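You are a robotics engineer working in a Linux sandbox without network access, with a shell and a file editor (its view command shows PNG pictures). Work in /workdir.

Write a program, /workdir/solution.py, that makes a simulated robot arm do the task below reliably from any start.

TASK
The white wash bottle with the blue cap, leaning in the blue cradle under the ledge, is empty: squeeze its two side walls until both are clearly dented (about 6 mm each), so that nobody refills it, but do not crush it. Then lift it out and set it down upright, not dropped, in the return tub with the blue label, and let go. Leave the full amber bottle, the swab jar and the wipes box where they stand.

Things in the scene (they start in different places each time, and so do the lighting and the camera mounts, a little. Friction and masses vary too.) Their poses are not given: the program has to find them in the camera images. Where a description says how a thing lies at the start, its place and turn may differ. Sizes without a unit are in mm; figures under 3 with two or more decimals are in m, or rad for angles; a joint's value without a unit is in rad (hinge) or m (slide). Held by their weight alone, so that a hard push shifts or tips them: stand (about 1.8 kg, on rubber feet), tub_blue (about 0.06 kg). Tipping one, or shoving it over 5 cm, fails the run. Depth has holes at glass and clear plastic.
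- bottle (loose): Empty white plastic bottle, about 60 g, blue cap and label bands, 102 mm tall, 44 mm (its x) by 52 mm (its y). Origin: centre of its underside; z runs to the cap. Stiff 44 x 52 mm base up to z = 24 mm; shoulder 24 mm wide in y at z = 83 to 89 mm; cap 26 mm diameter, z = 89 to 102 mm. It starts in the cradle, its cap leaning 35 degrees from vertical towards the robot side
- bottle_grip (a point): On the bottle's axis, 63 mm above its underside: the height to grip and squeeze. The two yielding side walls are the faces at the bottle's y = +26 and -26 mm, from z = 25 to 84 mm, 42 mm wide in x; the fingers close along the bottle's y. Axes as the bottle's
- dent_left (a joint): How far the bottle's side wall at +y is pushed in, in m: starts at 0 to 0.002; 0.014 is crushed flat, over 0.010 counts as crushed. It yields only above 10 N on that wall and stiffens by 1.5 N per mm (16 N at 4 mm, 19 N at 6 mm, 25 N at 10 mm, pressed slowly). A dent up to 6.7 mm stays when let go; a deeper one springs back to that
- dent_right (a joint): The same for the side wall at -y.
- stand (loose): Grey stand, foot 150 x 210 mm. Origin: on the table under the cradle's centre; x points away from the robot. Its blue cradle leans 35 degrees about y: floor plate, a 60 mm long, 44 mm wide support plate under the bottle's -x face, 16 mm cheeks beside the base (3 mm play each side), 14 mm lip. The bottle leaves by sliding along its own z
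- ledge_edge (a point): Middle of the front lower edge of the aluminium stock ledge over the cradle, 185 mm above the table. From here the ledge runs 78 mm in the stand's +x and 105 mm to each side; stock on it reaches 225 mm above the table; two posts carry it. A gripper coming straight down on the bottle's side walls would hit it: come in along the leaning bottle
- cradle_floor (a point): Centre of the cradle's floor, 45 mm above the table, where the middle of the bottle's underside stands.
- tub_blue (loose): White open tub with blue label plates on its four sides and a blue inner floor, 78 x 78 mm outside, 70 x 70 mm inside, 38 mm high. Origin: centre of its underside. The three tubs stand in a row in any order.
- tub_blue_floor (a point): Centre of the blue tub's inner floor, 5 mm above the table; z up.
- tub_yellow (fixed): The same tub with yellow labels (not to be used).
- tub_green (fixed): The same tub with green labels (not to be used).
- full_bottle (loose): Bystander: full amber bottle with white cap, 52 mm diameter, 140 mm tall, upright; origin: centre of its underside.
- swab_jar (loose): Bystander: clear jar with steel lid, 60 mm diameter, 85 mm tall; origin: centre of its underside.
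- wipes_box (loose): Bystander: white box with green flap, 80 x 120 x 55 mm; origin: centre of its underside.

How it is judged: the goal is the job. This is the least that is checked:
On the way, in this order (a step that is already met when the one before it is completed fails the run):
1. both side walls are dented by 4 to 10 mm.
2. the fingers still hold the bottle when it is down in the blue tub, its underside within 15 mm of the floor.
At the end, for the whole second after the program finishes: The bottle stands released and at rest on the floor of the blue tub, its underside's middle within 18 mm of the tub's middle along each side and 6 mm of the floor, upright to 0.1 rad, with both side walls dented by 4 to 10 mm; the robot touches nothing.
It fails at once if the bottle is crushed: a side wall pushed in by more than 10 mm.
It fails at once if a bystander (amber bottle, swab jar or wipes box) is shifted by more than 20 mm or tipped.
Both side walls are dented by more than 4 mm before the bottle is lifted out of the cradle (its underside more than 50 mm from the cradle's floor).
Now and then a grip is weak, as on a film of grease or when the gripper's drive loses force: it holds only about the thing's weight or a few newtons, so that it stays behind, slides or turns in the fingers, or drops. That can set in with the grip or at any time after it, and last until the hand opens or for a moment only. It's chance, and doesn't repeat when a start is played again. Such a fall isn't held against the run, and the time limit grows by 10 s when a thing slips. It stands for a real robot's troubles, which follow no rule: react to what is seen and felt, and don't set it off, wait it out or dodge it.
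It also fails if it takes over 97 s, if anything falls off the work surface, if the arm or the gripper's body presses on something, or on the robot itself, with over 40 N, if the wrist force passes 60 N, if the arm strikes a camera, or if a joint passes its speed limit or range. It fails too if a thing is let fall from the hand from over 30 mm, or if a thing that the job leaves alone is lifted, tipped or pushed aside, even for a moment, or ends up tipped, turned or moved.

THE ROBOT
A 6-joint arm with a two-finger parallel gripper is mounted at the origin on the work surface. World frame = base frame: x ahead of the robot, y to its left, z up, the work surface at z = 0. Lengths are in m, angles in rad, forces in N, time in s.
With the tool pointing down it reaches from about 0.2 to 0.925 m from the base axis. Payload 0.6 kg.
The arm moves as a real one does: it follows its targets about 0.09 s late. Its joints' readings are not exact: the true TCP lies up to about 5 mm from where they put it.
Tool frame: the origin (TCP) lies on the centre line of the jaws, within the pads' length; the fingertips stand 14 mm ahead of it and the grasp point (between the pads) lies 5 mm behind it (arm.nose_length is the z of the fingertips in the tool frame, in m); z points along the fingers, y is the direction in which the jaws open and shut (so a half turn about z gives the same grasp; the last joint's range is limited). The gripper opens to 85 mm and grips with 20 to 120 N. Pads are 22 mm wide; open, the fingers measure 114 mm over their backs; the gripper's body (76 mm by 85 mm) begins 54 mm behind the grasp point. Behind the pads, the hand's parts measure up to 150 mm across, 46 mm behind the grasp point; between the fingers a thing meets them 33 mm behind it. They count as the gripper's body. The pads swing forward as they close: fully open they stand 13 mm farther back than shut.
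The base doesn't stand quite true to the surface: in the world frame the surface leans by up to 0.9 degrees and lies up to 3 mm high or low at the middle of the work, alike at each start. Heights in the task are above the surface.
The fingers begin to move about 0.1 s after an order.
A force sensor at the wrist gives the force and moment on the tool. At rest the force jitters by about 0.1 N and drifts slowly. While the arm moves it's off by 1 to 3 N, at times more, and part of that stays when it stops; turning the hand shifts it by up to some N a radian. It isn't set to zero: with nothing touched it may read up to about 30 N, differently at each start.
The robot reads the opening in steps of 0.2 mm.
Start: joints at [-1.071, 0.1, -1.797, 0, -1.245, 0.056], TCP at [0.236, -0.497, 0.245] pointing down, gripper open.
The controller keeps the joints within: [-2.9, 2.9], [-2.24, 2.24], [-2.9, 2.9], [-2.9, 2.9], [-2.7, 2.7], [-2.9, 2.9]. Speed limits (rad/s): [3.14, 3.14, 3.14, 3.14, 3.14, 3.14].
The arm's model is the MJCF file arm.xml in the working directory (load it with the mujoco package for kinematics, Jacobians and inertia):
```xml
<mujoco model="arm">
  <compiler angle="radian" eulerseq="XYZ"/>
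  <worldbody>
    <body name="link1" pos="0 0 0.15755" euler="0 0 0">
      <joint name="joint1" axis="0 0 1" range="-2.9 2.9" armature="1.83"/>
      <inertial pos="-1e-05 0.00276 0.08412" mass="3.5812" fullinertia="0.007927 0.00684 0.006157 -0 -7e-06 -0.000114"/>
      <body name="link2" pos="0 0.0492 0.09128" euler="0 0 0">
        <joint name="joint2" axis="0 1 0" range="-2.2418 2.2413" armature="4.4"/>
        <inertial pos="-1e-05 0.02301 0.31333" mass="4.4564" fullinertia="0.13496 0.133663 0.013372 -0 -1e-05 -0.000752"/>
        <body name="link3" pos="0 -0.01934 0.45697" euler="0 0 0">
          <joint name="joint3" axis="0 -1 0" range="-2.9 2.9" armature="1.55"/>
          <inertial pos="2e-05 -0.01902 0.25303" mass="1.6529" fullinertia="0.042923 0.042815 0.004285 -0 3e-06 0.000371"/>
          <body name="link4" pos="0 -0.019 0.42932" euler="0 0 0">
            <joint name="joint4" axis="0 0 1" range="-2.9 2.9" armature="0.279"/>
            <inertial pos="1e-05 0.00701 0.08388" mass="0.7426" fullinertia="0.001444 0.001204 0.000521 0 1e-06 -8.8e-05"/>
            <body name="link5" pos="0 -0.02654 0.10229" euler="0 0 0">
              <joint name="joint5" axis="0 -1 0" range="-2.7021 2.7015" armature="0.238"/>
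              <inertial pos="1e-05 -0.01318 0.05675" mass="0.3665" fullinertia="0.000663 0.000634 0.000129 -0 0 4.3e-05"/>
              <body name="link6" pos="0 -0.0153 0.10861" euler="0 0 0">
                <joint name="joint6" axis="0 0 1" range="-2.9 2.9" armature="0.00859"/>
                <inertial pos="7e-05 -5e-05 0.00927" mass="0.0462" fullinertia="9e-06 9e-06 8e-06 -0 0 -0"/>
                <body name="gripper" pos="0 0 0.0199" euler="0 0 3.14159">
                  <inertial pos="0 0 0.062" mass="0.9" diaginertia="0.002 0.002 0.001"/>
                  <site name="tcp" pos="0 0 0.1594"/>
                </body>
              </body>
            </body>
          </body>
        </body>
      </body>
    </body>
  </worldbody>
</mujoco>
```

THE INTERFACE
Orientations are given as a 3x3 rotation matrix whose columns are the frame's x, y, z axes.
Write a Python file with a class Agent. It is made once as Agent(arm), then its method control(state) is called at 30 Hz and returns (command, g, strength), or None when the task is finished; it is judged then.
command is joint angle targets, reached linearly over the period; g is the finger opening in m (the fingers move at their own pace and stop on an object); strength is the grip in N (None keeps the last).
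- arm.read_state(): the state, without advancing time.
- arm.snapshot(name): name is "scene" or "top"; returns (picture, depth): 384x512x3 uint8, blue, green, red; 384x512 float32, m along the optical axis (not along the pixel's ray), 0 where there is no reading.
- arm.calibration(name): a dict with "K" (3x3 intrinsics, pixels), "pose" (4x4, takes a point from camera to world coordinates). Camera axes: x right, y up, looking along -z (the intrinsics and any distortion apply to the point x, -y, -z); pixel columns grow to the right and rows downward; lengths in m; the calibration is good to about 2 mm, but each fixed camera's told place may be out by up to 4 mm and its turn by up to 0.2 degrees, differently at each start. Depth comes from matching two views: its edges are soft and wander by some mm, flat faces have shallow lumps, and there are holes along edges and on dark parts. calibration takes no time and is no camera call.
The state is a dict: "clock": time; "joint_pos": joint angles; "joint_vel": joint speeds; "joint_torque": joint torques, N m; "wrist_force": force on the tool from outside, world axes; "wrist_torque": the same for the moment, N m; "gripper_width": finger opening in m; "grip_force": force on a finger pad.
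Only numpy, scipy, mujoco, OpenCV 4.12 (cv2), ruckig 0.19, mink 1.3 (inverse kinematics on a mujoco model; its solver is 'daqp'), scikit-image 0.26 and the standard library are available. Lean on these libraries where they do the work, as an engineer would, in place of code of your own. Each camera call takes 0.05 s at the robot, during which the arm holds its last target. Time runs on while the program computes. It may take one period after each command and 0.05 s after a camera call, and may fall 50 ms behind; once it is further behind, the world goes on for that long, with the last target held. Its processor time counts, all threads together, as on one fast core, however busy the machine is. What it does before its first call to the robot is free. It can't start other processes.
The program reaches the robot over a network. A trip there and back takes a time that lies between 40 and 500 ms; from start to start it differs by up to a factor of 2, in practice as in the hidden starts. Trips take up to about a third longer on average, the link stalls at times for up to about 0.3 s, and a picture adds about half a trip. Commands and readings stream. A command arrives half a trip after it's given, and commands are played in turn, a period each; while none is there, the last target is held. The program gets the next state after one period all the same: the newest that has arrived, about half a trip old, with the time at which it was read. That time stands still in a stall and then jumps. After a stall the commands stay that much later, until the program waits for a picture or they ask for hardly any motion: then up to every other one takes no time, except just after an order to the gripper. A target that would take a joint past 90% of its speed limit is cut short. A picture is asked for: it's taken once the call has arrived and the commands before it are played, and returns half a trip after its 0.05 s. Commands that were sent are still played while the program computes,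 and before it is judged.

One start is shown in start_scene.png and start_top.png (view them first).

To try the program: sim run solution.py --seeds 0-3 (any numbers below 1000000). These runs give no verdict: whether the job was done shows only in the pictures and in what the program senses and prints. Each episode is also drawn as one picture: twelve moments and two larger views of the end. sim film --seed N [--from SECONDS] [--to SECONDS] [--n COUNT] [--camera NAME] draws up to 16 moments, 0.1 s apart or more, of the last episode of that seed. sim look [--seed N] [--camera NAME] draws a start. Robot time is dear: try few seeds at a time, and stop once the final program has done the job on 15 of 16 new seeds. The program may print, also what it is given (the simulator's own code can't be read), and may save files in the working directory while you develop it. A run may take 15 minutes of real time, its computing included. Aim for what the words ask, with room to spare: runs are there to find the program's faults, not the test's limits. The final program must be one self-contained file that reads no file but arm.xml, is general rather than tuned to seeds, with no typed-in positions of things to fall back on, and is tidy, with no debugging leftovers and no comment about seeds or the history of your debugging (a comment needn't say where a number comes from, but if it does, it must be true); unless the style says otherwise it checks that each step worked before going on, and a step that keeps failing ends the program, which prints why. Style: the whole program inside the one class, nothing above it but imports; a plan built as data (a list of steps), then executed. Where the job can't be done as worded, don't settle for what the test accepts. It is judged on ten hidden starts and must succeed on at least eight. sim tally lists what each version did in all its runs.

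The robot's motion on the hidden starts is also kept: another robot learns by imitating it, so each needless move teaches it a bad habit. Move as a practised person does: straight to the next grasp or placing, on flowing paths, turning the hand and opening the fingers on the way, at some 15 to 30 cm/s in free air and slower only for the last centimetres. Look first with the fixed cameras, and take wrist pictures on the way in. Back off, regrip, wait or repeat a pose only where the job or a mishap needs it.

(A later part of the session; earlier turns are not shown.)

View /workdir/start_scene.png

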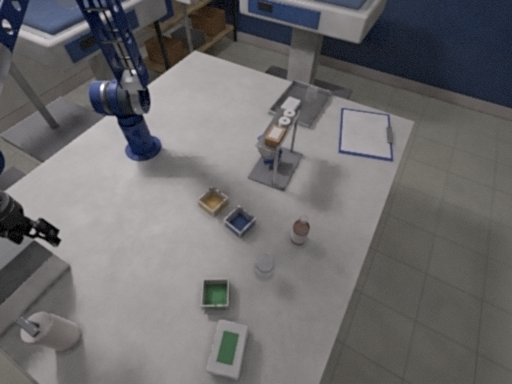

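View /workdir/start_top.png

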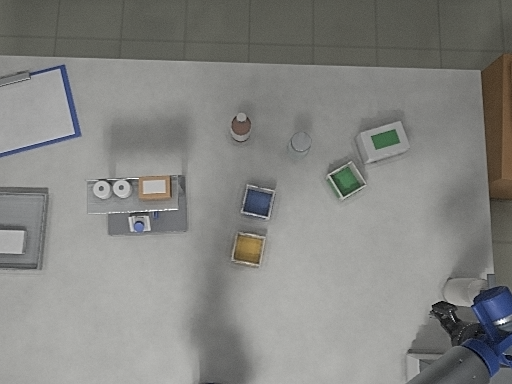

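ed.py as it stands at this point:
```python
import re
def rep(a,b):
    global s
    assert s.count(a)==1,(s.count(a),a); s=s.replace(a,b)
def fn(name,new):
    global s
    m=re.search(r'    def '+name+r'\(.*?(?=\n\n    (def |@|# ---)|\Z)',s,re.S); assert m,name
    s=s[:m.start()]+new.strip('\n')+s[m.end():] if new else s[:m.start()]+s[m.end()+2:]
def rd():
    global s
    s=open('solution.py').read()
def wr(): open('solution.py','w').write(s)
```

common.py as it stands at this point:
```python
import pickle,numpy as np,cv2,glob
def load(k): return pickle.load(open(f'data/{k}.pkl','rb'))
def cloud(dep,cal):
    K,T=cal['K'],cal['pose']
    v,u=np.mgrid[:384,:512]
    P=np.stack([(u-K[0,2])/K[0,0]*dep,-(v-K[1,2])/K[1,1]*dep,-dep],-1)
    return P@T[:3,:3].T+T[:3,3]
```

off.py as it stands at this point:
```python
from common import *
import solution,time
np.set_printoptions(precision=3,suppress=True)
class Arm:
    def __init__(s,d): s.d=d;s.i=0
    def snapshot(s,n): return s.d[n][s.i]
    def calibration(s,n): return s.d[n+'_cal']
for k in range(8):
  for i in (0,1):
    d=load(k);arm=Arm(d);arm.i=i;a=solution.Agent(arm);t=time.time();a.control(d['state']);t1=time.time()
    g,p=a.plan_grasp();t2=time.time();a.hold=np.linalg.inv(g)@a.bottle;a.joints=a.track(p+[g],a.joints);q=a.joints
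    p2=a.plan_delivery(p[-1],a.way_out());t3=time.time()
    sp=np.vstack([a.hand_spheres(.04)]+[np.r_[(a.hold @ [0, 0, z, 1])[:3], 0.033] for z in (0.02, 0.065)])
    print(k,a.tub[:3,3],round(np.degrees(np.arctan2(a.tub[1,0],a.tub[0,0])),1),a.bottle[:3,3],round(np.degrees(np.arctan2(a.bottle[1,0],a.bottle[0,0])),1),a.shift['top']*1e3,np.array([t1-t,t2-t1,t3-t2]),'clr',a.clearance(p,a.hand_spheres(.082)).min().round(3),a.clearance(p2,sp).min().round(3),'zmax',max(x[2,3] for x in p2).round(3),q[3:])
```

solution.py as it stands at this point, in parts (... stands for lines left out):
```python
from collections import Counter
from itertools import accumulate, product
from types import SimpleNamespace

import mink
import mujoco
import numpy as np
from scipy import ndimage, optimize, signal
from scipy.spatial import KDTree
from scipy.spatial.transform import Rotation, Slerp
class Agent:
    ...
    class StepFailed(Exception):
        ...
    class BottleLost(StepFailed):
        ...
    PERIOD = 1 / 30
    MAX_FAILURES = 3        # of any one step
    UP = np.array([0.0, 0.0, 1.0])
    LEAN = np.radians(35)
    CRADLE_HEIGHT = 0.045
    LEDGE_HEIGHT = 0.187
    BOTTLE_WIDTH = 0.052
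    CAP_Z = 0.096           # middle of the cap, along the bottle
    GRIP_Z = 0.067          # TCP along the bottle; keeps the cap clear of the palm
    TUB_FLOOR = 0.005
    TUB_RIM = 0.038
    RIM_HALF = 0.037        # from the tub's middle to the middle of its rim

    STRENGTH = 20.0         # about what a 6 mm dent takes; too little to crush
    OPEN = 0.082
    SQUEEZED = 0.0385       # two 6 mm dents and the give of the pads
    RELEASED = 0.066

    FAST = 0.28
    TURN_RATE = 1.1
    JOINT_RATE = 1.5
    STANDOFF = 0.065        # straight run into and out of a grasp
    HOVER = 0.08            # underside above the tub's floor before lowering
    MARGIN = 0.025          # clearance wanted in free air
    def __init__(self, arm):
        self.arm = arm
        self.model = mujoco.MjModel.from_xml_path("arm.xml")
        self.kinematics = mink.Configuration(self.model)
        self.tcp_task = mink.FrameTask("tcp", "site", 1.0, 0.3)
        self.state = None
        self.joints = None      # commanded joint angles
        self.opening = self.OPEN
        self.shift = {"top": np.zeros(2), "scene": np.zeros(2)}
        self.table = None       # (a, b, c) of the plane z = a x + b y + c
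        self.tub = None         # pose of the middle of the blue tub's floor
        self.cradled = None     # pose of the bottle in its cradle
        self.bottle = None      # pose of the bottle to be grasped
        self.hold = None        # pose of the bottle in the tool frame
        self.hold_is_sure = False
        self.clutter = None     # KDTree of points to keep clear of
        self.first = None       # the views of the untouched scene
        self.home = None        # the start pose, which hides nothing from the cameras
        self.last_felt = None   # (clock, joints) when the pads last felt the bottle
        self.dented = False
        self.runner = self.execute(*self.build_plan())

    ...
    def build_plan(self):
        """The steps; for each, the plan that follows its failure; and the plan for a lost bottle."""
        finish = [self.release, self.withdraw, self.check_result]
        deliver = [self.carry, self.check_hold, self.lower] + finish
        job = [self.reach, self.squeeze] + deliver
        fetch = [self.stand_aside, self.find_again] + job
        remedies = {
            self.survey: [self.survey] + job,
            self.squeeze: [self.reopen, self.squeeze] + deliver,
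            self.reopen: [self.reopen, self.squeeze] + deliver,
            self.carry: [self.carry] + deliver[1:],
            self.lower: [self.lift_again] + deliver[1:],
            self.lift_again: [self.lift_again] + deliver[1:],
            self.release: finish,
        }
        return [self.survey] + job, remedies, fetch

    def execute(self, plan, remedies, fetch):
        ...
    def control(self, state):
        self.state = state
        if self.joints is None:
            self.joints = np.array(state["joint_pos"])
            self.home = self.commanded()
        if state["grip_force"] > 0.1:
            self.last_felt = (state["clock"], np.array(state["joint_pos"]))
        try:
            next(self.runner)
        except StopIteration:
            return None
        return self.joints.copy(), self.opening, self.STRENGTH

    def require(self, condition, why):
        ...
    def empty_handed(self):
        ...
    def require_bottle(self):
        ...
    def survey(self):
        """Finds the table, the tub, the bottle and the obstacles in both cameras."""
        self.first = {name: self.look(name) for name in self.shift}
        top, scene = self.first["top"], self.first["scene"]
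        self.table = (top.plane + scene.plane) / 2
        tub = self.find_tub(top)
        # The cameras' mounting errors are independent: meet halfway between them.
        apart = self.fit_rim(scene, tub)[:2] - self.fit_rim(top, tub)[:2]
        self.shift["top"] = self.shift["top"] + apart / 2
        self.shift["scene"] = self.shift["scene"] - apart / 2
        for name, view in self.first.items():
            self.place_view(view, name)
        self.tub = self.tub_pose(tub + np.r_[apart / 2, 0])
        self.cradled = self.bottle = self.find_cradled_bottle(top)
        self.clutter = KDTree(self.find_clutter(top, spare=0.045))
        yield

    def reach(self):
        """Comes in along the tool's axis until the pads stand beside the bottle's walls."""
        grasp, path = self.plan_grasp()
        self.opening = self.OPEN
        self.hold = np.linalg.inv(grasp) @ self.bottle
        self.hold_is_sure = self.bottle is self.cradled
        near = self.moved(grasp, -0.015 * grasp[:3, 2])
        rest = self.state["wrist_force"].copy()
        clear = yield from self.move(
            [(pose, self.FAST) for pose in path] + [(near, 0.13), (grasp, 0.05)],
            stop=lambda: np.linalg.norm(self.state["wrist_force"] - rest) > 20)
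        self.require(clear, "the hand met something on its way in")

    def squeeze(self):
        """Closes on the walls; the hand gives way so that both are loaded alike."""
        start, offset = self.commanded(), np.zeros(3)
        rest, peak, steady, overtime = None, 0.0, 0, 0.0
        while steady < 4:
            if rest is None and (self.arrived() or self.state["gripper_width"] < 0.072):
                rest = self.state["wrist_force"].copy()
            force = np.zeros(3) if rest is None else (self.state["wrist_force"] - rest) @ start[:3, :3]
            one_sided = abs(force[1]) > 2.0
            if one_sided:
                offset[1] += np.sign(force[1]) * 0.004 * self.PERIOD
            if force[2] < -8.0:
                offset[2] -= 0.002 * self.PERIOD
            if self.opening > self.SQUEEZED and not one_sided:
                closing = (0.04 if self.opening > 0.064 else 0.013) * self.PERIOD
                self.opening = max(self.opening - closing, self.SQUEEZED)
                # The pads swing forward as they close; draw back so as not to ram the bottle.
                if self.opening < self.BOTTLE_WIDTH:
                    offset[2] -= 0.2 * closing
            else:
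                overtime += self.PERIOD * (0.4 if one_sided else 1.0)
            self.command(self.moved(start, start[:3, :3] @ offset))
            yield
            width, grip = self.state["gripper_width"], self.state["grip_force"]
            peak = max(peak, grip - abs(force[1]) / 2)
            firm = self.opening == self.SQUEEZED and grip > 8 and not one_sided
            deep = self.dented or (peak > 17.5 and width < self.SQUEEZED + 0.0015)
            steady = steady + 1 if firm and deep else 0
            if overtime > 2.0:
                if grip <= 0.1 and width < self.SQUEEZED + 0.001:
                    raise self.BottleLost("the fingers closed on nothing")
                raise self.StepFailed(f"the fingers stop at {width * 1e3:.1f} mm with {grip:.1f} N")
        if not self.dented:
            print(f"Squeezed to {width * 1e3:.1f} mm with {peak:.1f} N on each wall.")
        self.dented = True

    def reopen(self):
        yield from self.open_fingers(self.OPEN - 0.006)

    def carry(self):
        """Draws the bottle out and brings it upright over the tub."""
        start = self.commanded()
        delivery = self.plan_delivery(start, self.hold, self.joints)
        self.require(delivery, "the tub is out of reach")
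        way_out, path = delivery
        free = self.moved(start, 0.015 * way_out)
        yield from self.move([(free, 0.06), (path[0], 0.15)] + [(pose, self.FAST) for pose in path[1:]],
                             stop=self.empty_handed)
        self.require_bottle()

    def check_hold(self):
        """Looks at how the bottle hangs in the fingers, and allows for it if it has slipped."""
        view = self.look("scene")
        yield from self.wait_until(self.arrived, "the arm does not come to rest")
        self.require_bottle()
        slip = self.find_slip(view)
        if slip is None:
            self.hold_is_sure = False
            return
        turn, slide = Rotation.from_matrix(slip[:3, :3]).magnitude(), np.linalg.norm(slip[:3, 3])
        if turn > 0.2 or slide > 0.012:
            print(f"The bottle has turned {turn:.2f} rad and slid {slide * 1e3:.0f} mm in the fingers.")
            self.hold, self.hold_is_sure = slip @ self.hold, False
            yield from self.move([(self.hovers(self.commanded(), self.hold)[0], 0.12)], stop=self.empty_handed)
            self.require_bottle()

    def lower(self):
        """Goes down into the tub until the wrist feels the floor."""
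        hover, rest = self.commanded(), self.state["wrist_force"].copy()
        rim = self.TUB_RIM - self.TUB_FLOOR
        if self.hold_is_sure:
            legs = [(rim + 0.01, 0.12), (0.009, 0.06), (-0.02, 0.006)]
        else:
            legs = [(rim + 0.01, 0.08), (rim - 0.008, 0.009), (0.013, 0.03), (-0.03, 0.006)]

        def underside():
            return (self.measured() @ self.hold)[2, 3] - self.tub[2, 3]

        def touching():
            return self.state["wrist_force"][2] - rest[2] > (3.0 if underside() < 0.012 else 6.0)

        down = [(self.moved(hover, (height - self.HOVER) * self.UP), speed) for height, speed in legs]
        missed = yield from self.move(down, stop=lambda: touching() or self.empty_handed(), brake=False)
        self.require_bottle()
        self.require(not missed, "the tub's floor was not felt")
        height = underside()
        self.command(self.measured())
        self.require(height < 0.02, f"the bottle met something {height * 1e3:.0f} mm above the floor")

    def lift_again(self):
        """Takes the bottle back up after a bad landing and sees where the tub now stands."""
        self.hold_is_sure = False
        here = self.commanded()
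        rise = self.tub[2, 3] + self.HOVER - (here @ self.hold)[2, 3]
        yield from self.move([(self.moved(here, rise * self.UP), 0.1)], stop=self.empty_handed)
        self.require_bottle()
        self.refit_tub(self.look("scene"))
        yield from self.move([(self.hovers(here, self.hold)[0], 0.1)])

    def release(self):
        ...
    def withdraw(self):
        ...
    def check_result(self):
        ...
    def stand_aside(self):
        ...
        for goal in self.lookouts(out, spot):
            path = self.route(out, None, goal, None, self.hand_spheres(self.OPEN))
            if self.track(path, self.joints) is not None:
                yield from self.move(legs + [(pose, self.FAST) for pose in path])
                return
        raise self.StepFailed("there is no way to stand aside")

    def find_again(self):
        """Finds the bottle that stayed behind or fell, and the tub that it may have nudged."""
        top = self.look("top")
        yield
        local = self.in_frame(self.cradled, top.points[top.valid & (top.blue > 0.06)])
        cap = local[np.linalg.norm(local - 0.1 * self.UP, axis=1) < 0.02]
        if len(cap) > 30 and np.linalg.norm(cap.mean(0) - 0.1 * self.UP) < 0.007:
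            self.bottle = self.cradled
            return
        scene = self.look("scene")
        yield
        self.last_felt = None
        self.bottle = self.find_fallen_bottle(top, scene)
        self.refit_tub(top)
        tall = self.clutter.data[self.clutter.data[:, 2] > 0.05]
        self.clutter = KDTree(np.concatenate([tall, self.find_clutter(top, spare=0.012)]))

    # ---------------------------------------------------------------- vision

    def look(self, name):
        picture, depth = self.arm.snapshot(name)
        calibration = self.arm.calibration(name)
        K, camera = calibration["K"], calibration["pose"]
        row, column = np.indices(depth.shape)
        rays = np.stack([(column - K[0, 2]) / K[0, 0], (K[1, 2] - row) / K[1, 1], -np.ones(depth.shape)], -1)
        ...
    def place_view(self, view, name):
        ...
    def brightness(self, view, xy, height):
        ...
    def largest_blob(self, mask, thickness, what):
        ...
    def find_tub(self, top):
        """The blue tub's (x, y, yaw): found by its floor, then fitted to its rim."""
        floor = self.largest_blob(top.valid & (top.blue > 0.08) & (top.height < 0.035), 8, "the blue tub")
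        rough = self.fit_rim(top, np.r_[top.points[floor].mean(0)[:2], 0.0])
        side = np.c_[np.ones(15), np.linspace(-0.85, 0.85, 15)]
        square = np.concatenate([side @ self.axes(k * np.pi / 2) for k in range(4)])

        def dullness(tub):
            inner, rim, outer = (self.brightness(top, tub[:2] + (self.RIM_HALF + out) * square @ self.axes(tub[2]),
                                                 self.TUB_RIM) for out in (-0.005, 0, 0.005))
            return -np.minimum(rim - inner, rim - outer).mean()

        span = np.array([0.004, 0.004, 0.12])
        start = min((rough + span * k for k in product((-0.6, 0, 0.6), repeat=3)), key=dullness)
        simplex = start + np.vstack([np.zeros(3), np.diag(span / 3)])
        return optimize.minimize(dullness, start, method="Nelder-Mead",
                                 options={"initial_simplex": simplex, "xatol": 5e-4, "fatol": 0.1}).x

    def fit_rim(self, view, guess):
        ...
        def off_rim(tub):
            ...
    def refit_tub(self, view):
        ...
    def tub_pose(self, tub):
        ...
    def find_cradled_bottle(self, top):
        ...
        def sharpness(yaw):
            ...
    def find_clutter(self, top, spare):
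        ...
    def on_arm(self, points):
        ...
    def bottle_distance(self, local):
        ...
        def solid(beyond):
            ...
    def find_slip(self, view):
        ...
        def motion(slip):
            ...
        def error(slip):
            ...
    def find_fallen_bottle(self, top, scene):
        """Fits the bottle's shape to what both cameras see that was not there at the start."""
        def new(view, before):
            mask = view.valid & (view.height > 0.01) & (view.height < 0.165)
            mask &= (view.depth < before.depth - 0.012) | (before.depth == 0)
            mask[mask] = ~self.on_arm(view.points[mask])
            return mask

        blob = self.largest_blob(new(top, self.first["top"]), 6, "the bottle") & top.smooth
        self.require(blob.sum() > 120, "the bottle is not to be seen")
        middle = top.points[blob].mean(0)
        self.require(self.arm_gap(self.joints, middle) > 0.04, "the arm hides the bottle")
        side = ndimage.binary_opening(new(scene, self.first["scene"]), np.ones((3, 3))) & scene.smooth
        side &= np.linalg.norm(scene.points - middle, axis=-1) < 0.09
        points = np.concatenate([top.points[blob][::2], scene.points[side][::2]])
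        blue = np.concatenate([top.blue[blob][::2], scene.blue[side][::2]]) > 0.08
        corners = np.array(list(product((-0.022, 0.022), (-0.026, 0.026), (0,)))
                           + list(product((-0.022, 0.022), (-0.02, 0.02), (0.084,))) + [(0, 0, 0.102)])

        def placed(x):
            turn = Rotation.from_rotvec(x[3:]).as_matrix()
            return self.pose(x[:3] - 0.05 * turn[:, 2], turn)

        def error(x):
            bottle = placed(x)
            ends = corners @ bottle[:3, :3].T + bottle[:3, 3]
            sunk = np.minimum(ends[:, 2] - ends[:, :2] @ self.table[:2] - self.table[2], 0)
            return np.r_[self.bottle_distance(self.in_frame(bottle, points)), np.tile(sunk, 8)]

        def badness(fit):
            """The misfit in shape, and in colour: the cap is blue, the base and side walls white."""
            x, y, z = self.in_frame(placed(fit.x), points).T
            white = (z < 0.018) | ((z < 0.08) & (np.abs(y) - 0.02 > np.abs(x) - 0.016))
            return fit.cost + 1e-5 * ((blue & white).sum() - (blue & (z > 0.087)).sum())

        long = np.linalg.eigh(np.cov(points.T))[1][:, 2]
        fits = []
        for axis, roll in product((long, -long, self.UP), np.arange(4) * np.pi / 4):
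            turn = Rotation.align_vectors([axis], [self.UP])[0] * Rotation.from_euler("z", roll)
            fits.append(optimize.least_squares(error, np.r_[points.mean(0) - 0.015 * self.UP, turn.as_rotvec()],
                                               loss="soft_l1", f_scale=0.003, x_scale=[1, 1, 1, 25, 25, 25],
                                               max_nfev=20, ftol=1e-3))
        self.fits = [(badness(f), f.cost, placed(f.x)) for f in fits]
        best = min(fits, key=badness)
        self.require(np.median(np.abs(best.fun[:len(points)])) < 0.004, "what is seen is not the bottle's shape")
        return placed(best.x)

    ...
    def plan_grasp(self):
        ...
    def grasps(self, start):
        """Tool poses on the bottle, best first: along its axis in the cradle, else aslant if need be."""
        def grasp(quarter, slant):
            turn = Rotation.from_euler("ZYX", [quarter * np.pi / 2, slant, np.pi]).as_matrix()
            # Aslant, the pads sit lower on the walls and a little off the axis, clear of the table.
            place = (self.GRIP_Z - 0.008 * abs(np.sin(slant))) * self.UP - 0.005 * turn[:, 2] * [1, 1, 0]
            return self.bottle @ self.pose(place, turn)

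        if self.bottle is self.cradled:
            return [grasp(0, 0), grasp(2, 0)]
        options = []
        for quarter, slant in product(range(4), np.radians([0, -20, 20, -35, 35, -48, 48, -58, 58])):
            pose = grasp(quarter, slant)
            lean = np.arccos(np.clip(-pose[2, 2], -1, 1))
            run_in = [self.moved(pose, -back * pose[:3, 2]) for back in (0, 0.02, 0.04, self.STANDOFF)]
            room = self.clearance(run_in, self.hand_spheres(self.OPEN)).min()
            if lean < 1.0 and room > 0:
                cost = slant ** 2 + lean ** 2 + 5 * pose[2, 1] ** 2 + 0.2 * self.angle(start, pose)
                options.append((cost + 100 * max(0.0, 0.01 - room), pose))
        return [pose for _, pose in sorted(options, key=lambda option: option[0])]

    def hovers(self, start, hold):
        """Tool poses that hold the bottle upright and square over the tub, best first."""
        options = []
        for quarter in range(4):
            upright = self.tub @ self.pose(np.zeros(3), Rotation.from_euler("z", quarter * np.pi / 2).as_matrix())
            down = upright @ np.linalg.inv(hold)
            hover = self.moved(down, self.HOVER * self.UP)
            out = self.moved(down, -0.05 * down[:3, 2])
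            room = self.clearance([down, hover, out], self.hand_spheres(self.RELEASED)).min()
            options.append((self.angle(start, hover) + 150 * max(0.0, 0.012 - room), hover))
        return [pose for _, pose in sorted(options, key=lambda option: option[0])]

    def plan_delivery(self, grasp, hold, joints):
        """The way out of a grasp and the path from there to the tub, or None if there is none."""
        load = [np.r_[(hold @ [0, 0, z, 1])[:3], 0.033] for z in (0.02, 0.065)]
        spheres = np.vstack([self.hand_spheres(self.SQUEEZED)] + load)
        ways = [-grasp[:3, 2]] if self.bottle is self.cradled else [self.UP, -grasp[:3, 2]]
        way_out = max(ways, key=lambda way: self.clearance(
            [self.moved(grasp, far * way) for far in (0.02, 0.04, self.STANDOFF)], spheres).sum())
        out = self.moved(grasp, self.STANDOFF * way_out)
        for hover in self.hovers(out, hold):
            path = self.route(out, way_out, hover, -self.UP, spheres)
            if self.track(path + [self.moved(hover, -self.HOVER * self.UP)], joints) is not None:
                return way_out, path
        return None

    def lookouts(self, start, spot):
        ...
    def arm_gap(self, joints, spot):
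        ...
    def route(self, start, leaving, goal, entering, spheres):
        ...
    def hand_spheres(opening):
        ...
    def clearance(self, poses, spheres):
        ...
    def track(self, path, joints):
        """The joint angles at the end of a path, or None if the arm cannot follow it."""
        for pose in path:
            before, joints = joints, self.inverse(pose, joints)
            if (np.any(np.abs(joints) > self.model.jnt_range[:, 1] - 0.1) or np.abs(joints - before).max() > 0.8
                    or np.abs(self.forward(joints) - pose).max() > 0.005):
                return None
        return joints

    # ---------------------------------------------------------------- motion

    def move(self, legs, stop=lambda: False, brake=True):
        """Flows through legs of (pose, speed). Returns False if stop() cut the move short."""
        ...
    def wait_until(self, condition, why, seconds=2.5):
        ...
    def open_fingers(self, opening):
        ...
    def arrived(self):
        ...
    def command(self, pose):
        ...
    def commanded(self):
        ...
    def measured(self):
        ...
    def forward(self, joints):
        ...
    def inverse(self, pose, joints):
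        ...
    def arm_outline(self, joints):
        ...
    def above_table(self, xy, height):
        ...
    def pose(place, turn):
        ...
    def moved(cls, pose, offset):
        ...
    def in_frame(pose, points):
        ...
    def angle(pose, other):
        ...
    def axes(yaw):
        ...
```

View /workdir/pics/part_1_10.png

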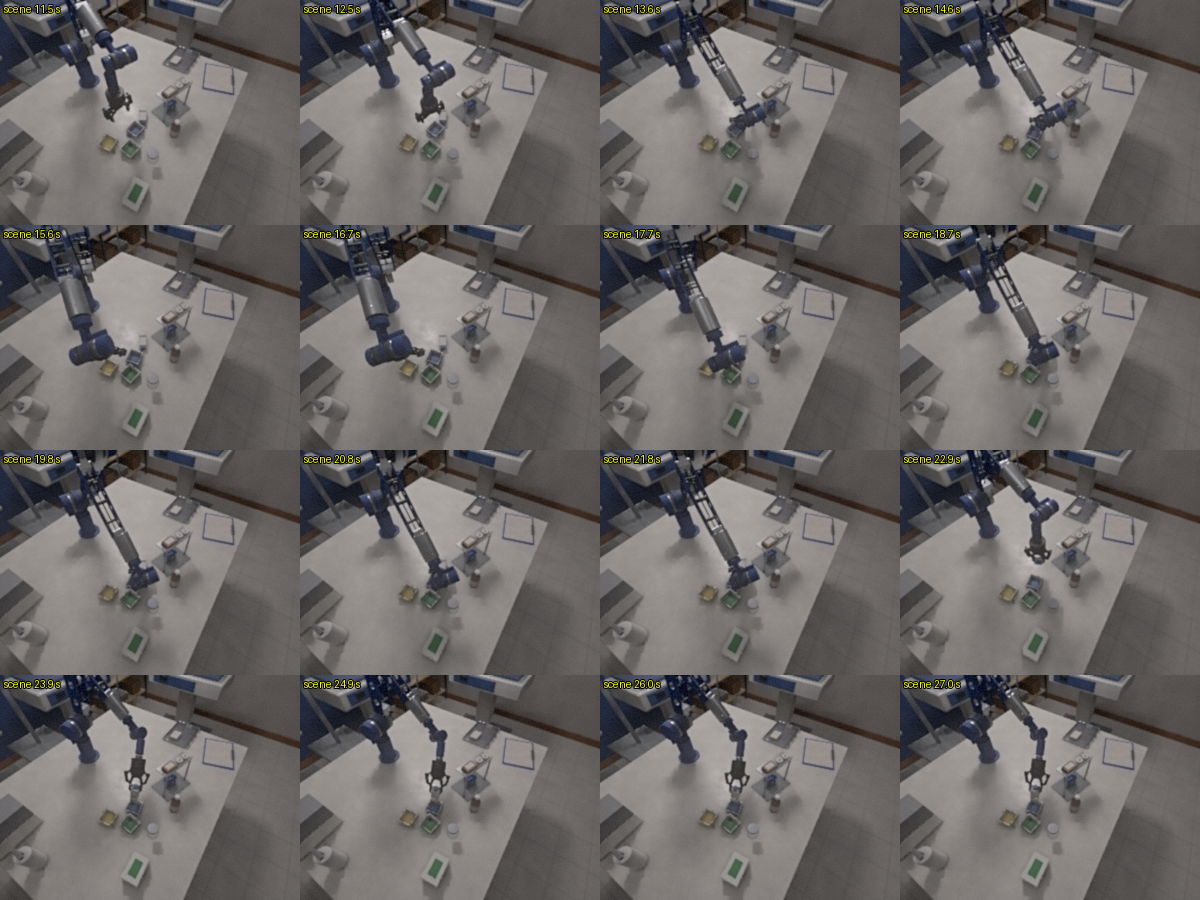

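```bash
cd /workdir; cat > e2.py <<'E'
from ed import *
rd()
rep('''        self.hold = None ''','''        self.in_cradle = True
        self.hold = None ''')
rep('''        self.clutter = None     # KDTree of points to keep clear of
''','''        self.scenery = None     # points on the things that stay where they are
        self.clutter = None     # KDTree of all the points to keep clear of
''')
rep('''            self.carry: [self.carry] + deliver[1:],
''','''            self.carry: deliver,
            self.check_hold: deliver[1:],
''')
rep("            self.lift_again: [self.lift_again] + deliver[1:],\n","")
rep("self.fit_rim(scene, tub)[:2] - self.fit_rim(top, tub)[:2]","self.fit_rim([scene], tub)[:2] - self.fit_rim([top], tub)[:2]")
rep("self.fit_rim(top, np.r_","self.fit_rim([top], np.r_")
rep('''        self.clutter = KDTree(self.find_clutter(top, spare=0.045))
''','''        self.scenery = self.find_scenery(top)
        self.map_clutter()
''')
rep("self.hold_is_sure = self.bottle is self.cradled","self.hold_is_sure = self.bottle is self.cradled")
rep("        if self.bottle is self.cradled:\n","        if self.in_cradle:\n")
rep("if self.bottle is self.cradled else [self.UP","if self.in_cradle else [self.UP")
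fn('squeeze','''
    def squeeze(self):
        """Closes on the walls; the hand gives way so that both are loaded alike."""
        start, offset = self.commanded(), np.zeros(3)
        rest, peak, steady, stalled = self.state["wrist_force"].copy(), 0.0, 0, 0.0
        for _ in range(round(10 / self.PERIOD)):
            width, grip = self.state["gripper_width"], self.state["grip_force"]
            if width > 0.07 and grip <= self.FELT:
                rest = self.state["wrist_force"].copy()
            _, sideways, axial = (self.state["wrist_force"] - rest) @ start[:3, :3]
            one_sided, closed = abs(sideways) > 2.0, self.opening == self.SQUEEZED

            peak = max(peak, grip - abs(sideways) / 2)
            deep = self.dented or (peak > 17.0 and width < self.SQUEEZED + 0.002)
            steady = steady + 1 if closed and deep and grip > 8 and not one_sided else 0
            if steady >= 4:
                if not self.dented:
                    print(f"Squeezed to {width * 1e3:.1f} mm with {peak:.1f} N on each wall.")
                self.dented = True
                return
            if stalled > 1.8:
                break

            if axial < -8.0:
                offset[2] -= 0.002 * self.PERIOD
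            if one_sided:
                offset[1] += np.sign(sideways) * 0.004 * self.PERIOD
            elif closed:
                stalled += self.PERIOD
            else:
                closing = (0.04 if self.opening > 0.064 else 0.013) * self.PERIOD
                self.opening = max(self.opening - closing, self.SQUEEZED)
                # The pads swing forward as they close; draw back so as not to ram the bottle.
                if self.opening < self.BOTTLE_WIDTH:
                    offset[2] -= 0.2 * closing
            self.command(self.moved(start, start[:3, :3] @ offset))
            yield
        if grip <= self.FELT and width < self.SQUEEZED + 0.001:
            raise self.BottleLost("the fingers closed on nothing")
        raise self.StepFailed(f"the fingers stop at {width * 1e3:.1f} mm with {grip:.1f} N")
''')
rep('''state["grip_force"] > 0.1''','''state["grip_force"] > self.FELT''')
rep("    OPEN = 0.082\n","    FELT = 0.1              # pad force above which something is in the fingers\n    OPEN = 0.082\n")
rep('''        yield from self.open_fingers(self.OPEN - 0.006)
''','''        """Lets go after a squeeze that fell short, and goes back to the depth of the grasp."""
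        yield from self.open_fingers(self.OPEN)
        here = self.commanded()
        drawn_back = self.in_frame(here, (self.bottle @ np.linalg.inv(self.hold))[:3, 3])[2]
        yield from self.move([(self.moved(here, drawn_back * here[:3, 2]), 0.02)])
''')
fn('check_hold','''
    def check_hold(self):
        """Looks at how the bottle hangs in the fingers, and allows for it if it has slipped."""
        view = self.look("scene")
        yield from self.wait_until(self.arrived, "the arm does not come to rest")
        self.require_bottle()
        slip = self.find_slip(view)
        if slip is None:
            self.hold_is_sure = False
            return
        turn, slide = self.angle(np.eye(4), slip), np.linalg.norm(slip[:3, 3])
        if self.hold_is_sure and turn < 0.15 and slide < 0.009:
            return
        print(f"The bottle hangs {turn:.2f} rad and {slide * 1e3:.0f} mm from where it should.")
        self.hold, self.hold_is_sure = slip @ self.hold, False
        self.refit_tub([view], self.commanded() @ self.hold)
        hovers = self.hovers(self.commanded(), self.hold)
        self.require(hovers, "there is no room for the hand at the tub")
        yield from self.move([(hovers[0], 0.12)], stop=self.empty_handed)
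        self.require_bottle()
''')
rep("(0.009, 0.06), (-0.02, 0.006)]","(0.007, 0.06), (-0.02, 0.006)]")
rep('''        self.require_bottle()
        self.refit_tub(self.look("scene"))
        yield from self.move([(self.hovers(here, self.hold)[0], 0.1)])
''','''        self.require_bottle()
''')
rep(" after a bad landing and sees where the tub now stands."," after a bad landing.")
rep('''        self.opening = self.OPEN
        legs = []''','''        legs = []''')
fn('find_again','''
    def find_again(self):
        """Finds the bottle that stayed behind or fell, and the tub that it may have nudged."""
        self.last_felt = None
        top = self.look("top")
        yield
        # Seen from the cap's end, a bottle still in the cradle can only have moved up its axis a little.
        cap = self.in_frame(self.cradled, top.points[top.valid & (top.blue > 0.06)]) - 0.1 * self.UP
        cap = cap[(np.hypot(cap[:, 0], cap[:, 1]) < 0.022) & (cap[:, 2] > -0.012) & (cap[:, 2] < 0.03)]
        self.in_cradle = len(cap) > 30 and np.linalg.norm(cap[:, :2].mean(0)) < 0.01
        if self.in_cradle:
            offset = self.cradled[:3, :3] @ cap.mean(0)
            self.bottle = self.cradled if np.linalg.norm(offset) < 0.006 else self.moved(self.cradled, offset)
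        else:
            scene = self.look("scene")
            yield
            self.bottle = self.find_fallen_bottle(top, scene)
            self.refit_tub([top, scene], self.bottle)
        self.map_clutter()
''')
fn('fit_rim','''
    def fit_rim(self, views, guess, bottle=None):
        """Fits a square to the raised depth points round a tub near guess = (x, y, yaw)."""
        points = np.concatenate([v.points[v.valid & (v.height > 0.012) & (v.height < 0.045)] for v in views])
        points = points[np.linalg.norm(points[:, :2] - guess[:2], axis=1) < 0.063]
        if bottle is not None:
            points = points[self.bottle_distance(self.in_frame(bottle, points)) > 0.012]
        self.require(len(points) > 80, "the tub's rim is not to be seen")

        def off_rim(tub):
            return np.abs((points[:, :2] - tub[:2]) @ self.axes(tub[2]).T).max(1) - self.RIM_HALF

        fits = [optimize.least_squares(off_rim, guess + [0, 0, turn], loss="cauchy", f_scale=0.004,
                                       x_scale=[1, 1, 25]) for turn in (0, np.pi / 4)]
        return min(fits, key=lambda fit: fit.cost).x
''')
fn('refit_tub','''
    def refit_tub(self, views, bottle):
        """Follows the tub if the views show that it has been pushed."""
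        before = np.r_[self.tub[:2, 3], np.arctan2(self.tub[1, 0], self.tub[0, 0])]
        with suppress(self.StepFailed):
            now = self.fit_rim(views, before, bottle)
            if np.linalg.norm(now[:2] - before[:2]) > 0.005 or abs(np.sin(2 * (now[2] - before[2]))) > 0.3:
                self.tub = self.tub_pose(now)
''')
rep("from itertools","from contextlib import suppress\nfrom itertools")
fn('find_clutter','''
    def find_scenery(self, top):
        """Points on all that stands on the table, but for the arm, the cradled bottle and the blue tub."""
        seen = ndimage.binary_opening(top.valid & (top.height > 0.017), np.ones((2, 2)))
        seen &= top.smooth & (top.height < 0.3)
        points, heights = top.points[seen], top.height[seen]
        low = heights < 0.17
        bottle = low & (self.bottle_distance(self.in_frame(self.cradled, points)) < 0.045)
        tub = (heights < 0.05) & (np.abs(self.in_frame(self.tub, points)[:, :2]).max(1) < 0.05)
        keep = ~(bottle | tub | self.on_arm(points))
        # Blurred depth makes the tubs' thin walls look low, and shows only the amber bottle's cap.
        points[:, 2] += np.maximum(self.TUB_RIM - heights, 0)
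        caps = points[keep & low & (heights > 0.125)][::3]
        shoulders = [caps + [x, y, -0.02] for x, y in product((-0.012, 0.012), repeat=2)]
        # All but the ledge is taken to be solid down to the table.
        solid = np.concatenate([points[keep & low]] + shoulders)
        below = [solid[solid[:, 2] > drop] - drop * self.UP for drop in np.arange(0, 0.16, 0.02)]
        return np.concatenate([points[keep & ~low]] + below)

    def map_clutter(self):
        """Adds the blue tub's walls to the scenery, and the cradle if it is empty."""
        def box(pose, half_x, half_y, heights):
            grid = np.array(list(product(np.linspace(-1, 1, 13), np.linspace(-1, 1, 13), heights)))
            return (grid[np.abs(grid[:, :2]).max(1) == 1] * [half_x, half_y, 1]) @ pose[:3, :3].T + pose[:3, 3]

        parts = [self.scenery, box(self.tub, 0.039, 0.039, (0.005, 0.02, self.TUB_RIM - self.TUB_FLOOR))]
        if not self.in_cradle:
            support = self.moved(self.cradled, -0.024 * self.cradled[:3, 0])
            parts += [box(self.cradled, 0.028, 0.033, (-0.02, 0, 0.016)), box(support, 0.002, 0.022, (0.03, 0.045, 0.06))]
        self.clutter = KDTree(np.concatenate(parts))
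''')
rep('''        return placed(best.x)
''','''        return self.moved(placed(best.x), -best.fun[len(points):].min() * self.UP)
''')
rep("[0, -20, 20, -35, 35, -48, 48, -58, 58]","[0, -20, 20, -35, 35, -48, 48, -58, 58, -68, 68, -78, 78]")
rep("if lean < 1.0 and room > 0:","if lean < 1.0 and room > 0.002:")
rep('''            options.append((self.angle(start, hover) + 150 * max(0.0, 0.012 - room), hover))
''','''            if room > 0:
                options.append((self.angle(start, hover) + 150 * max(0.0, 0.012 - room), hover))
''')
rep('''                    or np.abs(self.forward(joints) - pose).max() > 0.005):
                return None
''','''                    or np.abs(self.forward(joints) - pose).max() > 0.005):
                return None
            forearm = np.linspace(*self.kinematics.data.xpos[[3, 5]], 9)[3:]
            if self.clutter.query(forearm, distance_upper_bound=0.07)[0].min() < np.inf or forearm[-1, 2] < 0.1:
                return None
            if np.hypot(*forearm[-1, :2]) < 0.2:    # the wrist would meet the arm's own base
                return None
''')
rep("< 0.001\n","< 0.002\n")
wr()
E
python e2.py
cat > replay.py <<'E'
from common import *
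import solution,sys,time
np.set_printoptions(precision=3,suppress=True)
for name in sys.argv[1:]:
    L,pics,info=pickle.load(open(name,'rb'))
    class Arm:
        i=0
        def snapshot(s,n):
            p=pics[s.i];assert p[1]==n,(p[1],n);s.i+=1;s.c=p[4];return p[2],p[3]
        def calibration(s,n): return s.c
    arm=Arm();a=solution.Agent(arm);a.control(L[0])
    n=[n for n in info['notes'] if n[0]=='fallen'][0];arm.i=n[1];a.joints=pics[n[1]][5];t0=a.tub.copy()
    list(a.find_again());print(name,a.bottle[:3].tolist(),'tub moved',a.tub[:3,3]-t0[:3,3])
    for g in a.grasps(a.commanded()):
        h=np.linalg.inv(g)@a.bottle;print('  slant',np.degrees(np.arccos(-h[2,2])).round(),'room',a.clearance([g],a.hand_spheres(.082)),len(a.hovers(g,h)))
    t=time.time()
    try: g,p=a.plan_grasp();h=np.linalg.inv(g)@a.bottle;print(' chosen',np.degrees(np.arccos(-h[2,2])).round(),time.time()-t,a.track(p+[g],a.joints))
    except Exception as e: print(repr(e))
E
python replay.py logs/530_-171* logs/553_-431* logs/603_3_*; sed -i 's/p2=a.plan_delivery(p\[-1\],a.way_out())/p2=a.plan_delivery(g,a.hold,a.joints)[1]/' off.py; python off.py
```

```text
logs/530_-171_4269.pkl [[0.8412034892935252, 0.07018892624408843, 0.5361438279352846, 0.4833702368708098], [0.5405353280226344, -0.08333759127414675, -0.8371836148898797, -0.014592126243363354], [-0.014080083801637888, 0.9940464579250434, -0.10804346684003474, 0.026676463668929822]] tub moved [ 0.001 -0.012  0.   ]
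  slant 68.0 room [0.004] 3
  slant 78.0 room [0.006] 3
  slant 68.0 room [0.004] 3
  slant 78.0 room [0.006] 3
 chosen 68.0 0.04290008544921875 [-0.245  0.529 -1.772  0.339 -1.24   0.582]
logs/553_-431_4262.pkl [[-0.015880694359579967, -0.3879318489117831, -0.9215512379388046, 0.39994615030650554], [-0.003010519817731455, -0.9216447368267436, 0.3880230867487007, 0.05366787074091269], [-0.9998693616253499, 0.008936424309986618, 0.01346848185458292, 0.018321664777546275]] tub moved [0. 0. 0.]
  slant 48.0 room [0.013] 4
  slant 58.0 room [0.014] 4
  slant 35.0 room [0.013] 4
  slant 68.0 room [0.014] 3
  slant 48.0 room [0.013] 4
  slant 35.0 room [0.013] 4
  slant 58.0 room [0.014] 4
  slant 78.0 room [0.014] 2
  slant 68.0 room [0.014] 3
  slant 78.0 room [0.014] 2
 chosen 58.0 0.03226041793823242 [ 0.615 -0.14  -2.725 -1.104 -0.52   1.983]
logs/603_3_4257.pkl [[-0.878106611136613, 0.026997894911052644, 0.4777027246610019, 0.4207811802968196], [0.47751331741943337, 0.11239043987507788, 0.8714065760090259, 0.12216129001760528], [-0.0301630761902813, 0.9932972881746223, -0.1115826426451759, 0.026611006542409197]] tub moved [0. 0. 0.]
StepFailed('there is no grasp from which the bottle can be delivered')
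0 [ 0.546 -0.008  0.002] 1.0 [0.671 0.179 0.041] 21.4 [ 3.22 -2.89] [0.122 0.029 0.026] clr 0.036 0.015 zmax 0.197 [ 0.243 -0.238 -0.317]
0 [ 0.547 -0.009  0.002] 0.8 [0.672 0.179 0.041] 21.6 [ 3.797 -3.556] [0.146 0.018 0.016] clr 0.027 0.024 zmax 0.196 [ 0.254 -0.24  -0.333]
1 [ 0.57  -0.216  0.003] 79.8 [0.615 0.272 0.042] -3.2 [-1.155  1.076] [0.122 0.04  0.038] clr 0.029 0.005 zmax 0.198 [-0.977 -0.453  1.515]
1 [ 0.57  -0.215  0.003] -10.2 [0.616 0.273 0.042] -3.3 [-1.376  1.429] [0.118 0.039 0.037] clr 0.026 -0.002 zmax 0.198 [-0.975 -0.455  1.515]
2 [0.466 0.01  0.004] 0.4 [0.608 0.222 0.042] 22.5 [-0.056  1.032] [0.128 0.024 0.019] clr 0.044 0.02 zmax 0.199 [-0.023 -0.191  0.029]
2 [0.466 0.01  0.004] 0.3 [0.608 0.223 0.042] 22.4 [0.196 1.247] [0.131 0.036 0.03 ] clr 0.023 -0.004 zmax 0.199 [-0.033 -0.191  0.042]
3 [ 0.502 -0.229  0.004] 75.6 [0.579 0.213 0.043] -15.4 [0.954 0.965] [0.128 0.03  0.027] clr 0.037 0.018 zmax 0.199 [-0.986 -0.571  1.71 ]
3 [ 0.502 -0.229  0.004] -14.4 [0.58  0.213 0.043] -15.5 [0.921 0.624] [0.141 0.028 0.027] clr 0.035 0.021 zmax 0.199 [-0.986 -0.571  1.71 ]
4 [ 0.469 -0.112  0.   ] -7.8 [0.575 0.128 0.039] 7.1 [ 0.897 -0.484] [0.134 0.038 0.035] clr 0.027 0.007 zmax 0.195 [-0.712 -0.176  0.869]
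4 [ 0.469 -0.112  0.001] -7.7 [0.576 0.129 0.039] 7.3 [ 0.524 -0.721] [0.122 0.04  0.036] clr 0.028 0.004 zmax 0.195 [-0.701 -0.175  0.856]
5 [ 0.544 -0.295  0.003] -1.5 [0.616 0.14  0.041] -28.5 [0.604 0.152] [0.128 0.039 0.033] clr 0.022 0.008 zmax 0.297 [-0.952 -0.644  1.773]
5 [ 0.544 -0.295  0.003] 88.5 [0.616 0.14  0.041] -28.8 [1.038 0.102] [0.126 0.039 0.036] clr 0.032 0.017 zmax 0.197 [-0.951 -0.647  1.776]
6 [ 0.564 -0.265  0.005] 9.8 [0.701 0.092 0.043] 6.1 [-0.135 -0.473] [0.121 0.027 0.023] clr 0.038 0.021 zmax 0.199 [-0.262 -0.208  0.333]
6 [ 0.564 -0.265  0.005] 9.8 [0.701 0.091 0.043] 5.9 [-0.003 -0.751] [0.126 0.021 0.019] clr 0.034 0.024 zmax 0.199 [-0.268 -0.209  0.341]
7 [0.493 0.047 0.004] 83.8 [0.678 0.16  0.042] -12.2 [ 0.835 -0.267] [0.143 0.032 0.029] clr 0.026 0.018 zmax 0.198 [-0.95  -0.434  1.451]
7 [0.492 0.047 0.004] 83.7 [0.678 0.159 0.042] -12.1 [ 0.426 -0.105] [0.151 0.035 0.03 ] clr 0.024 0.02 zmax 0.199 [-0.95  -0.432  1.447]
```

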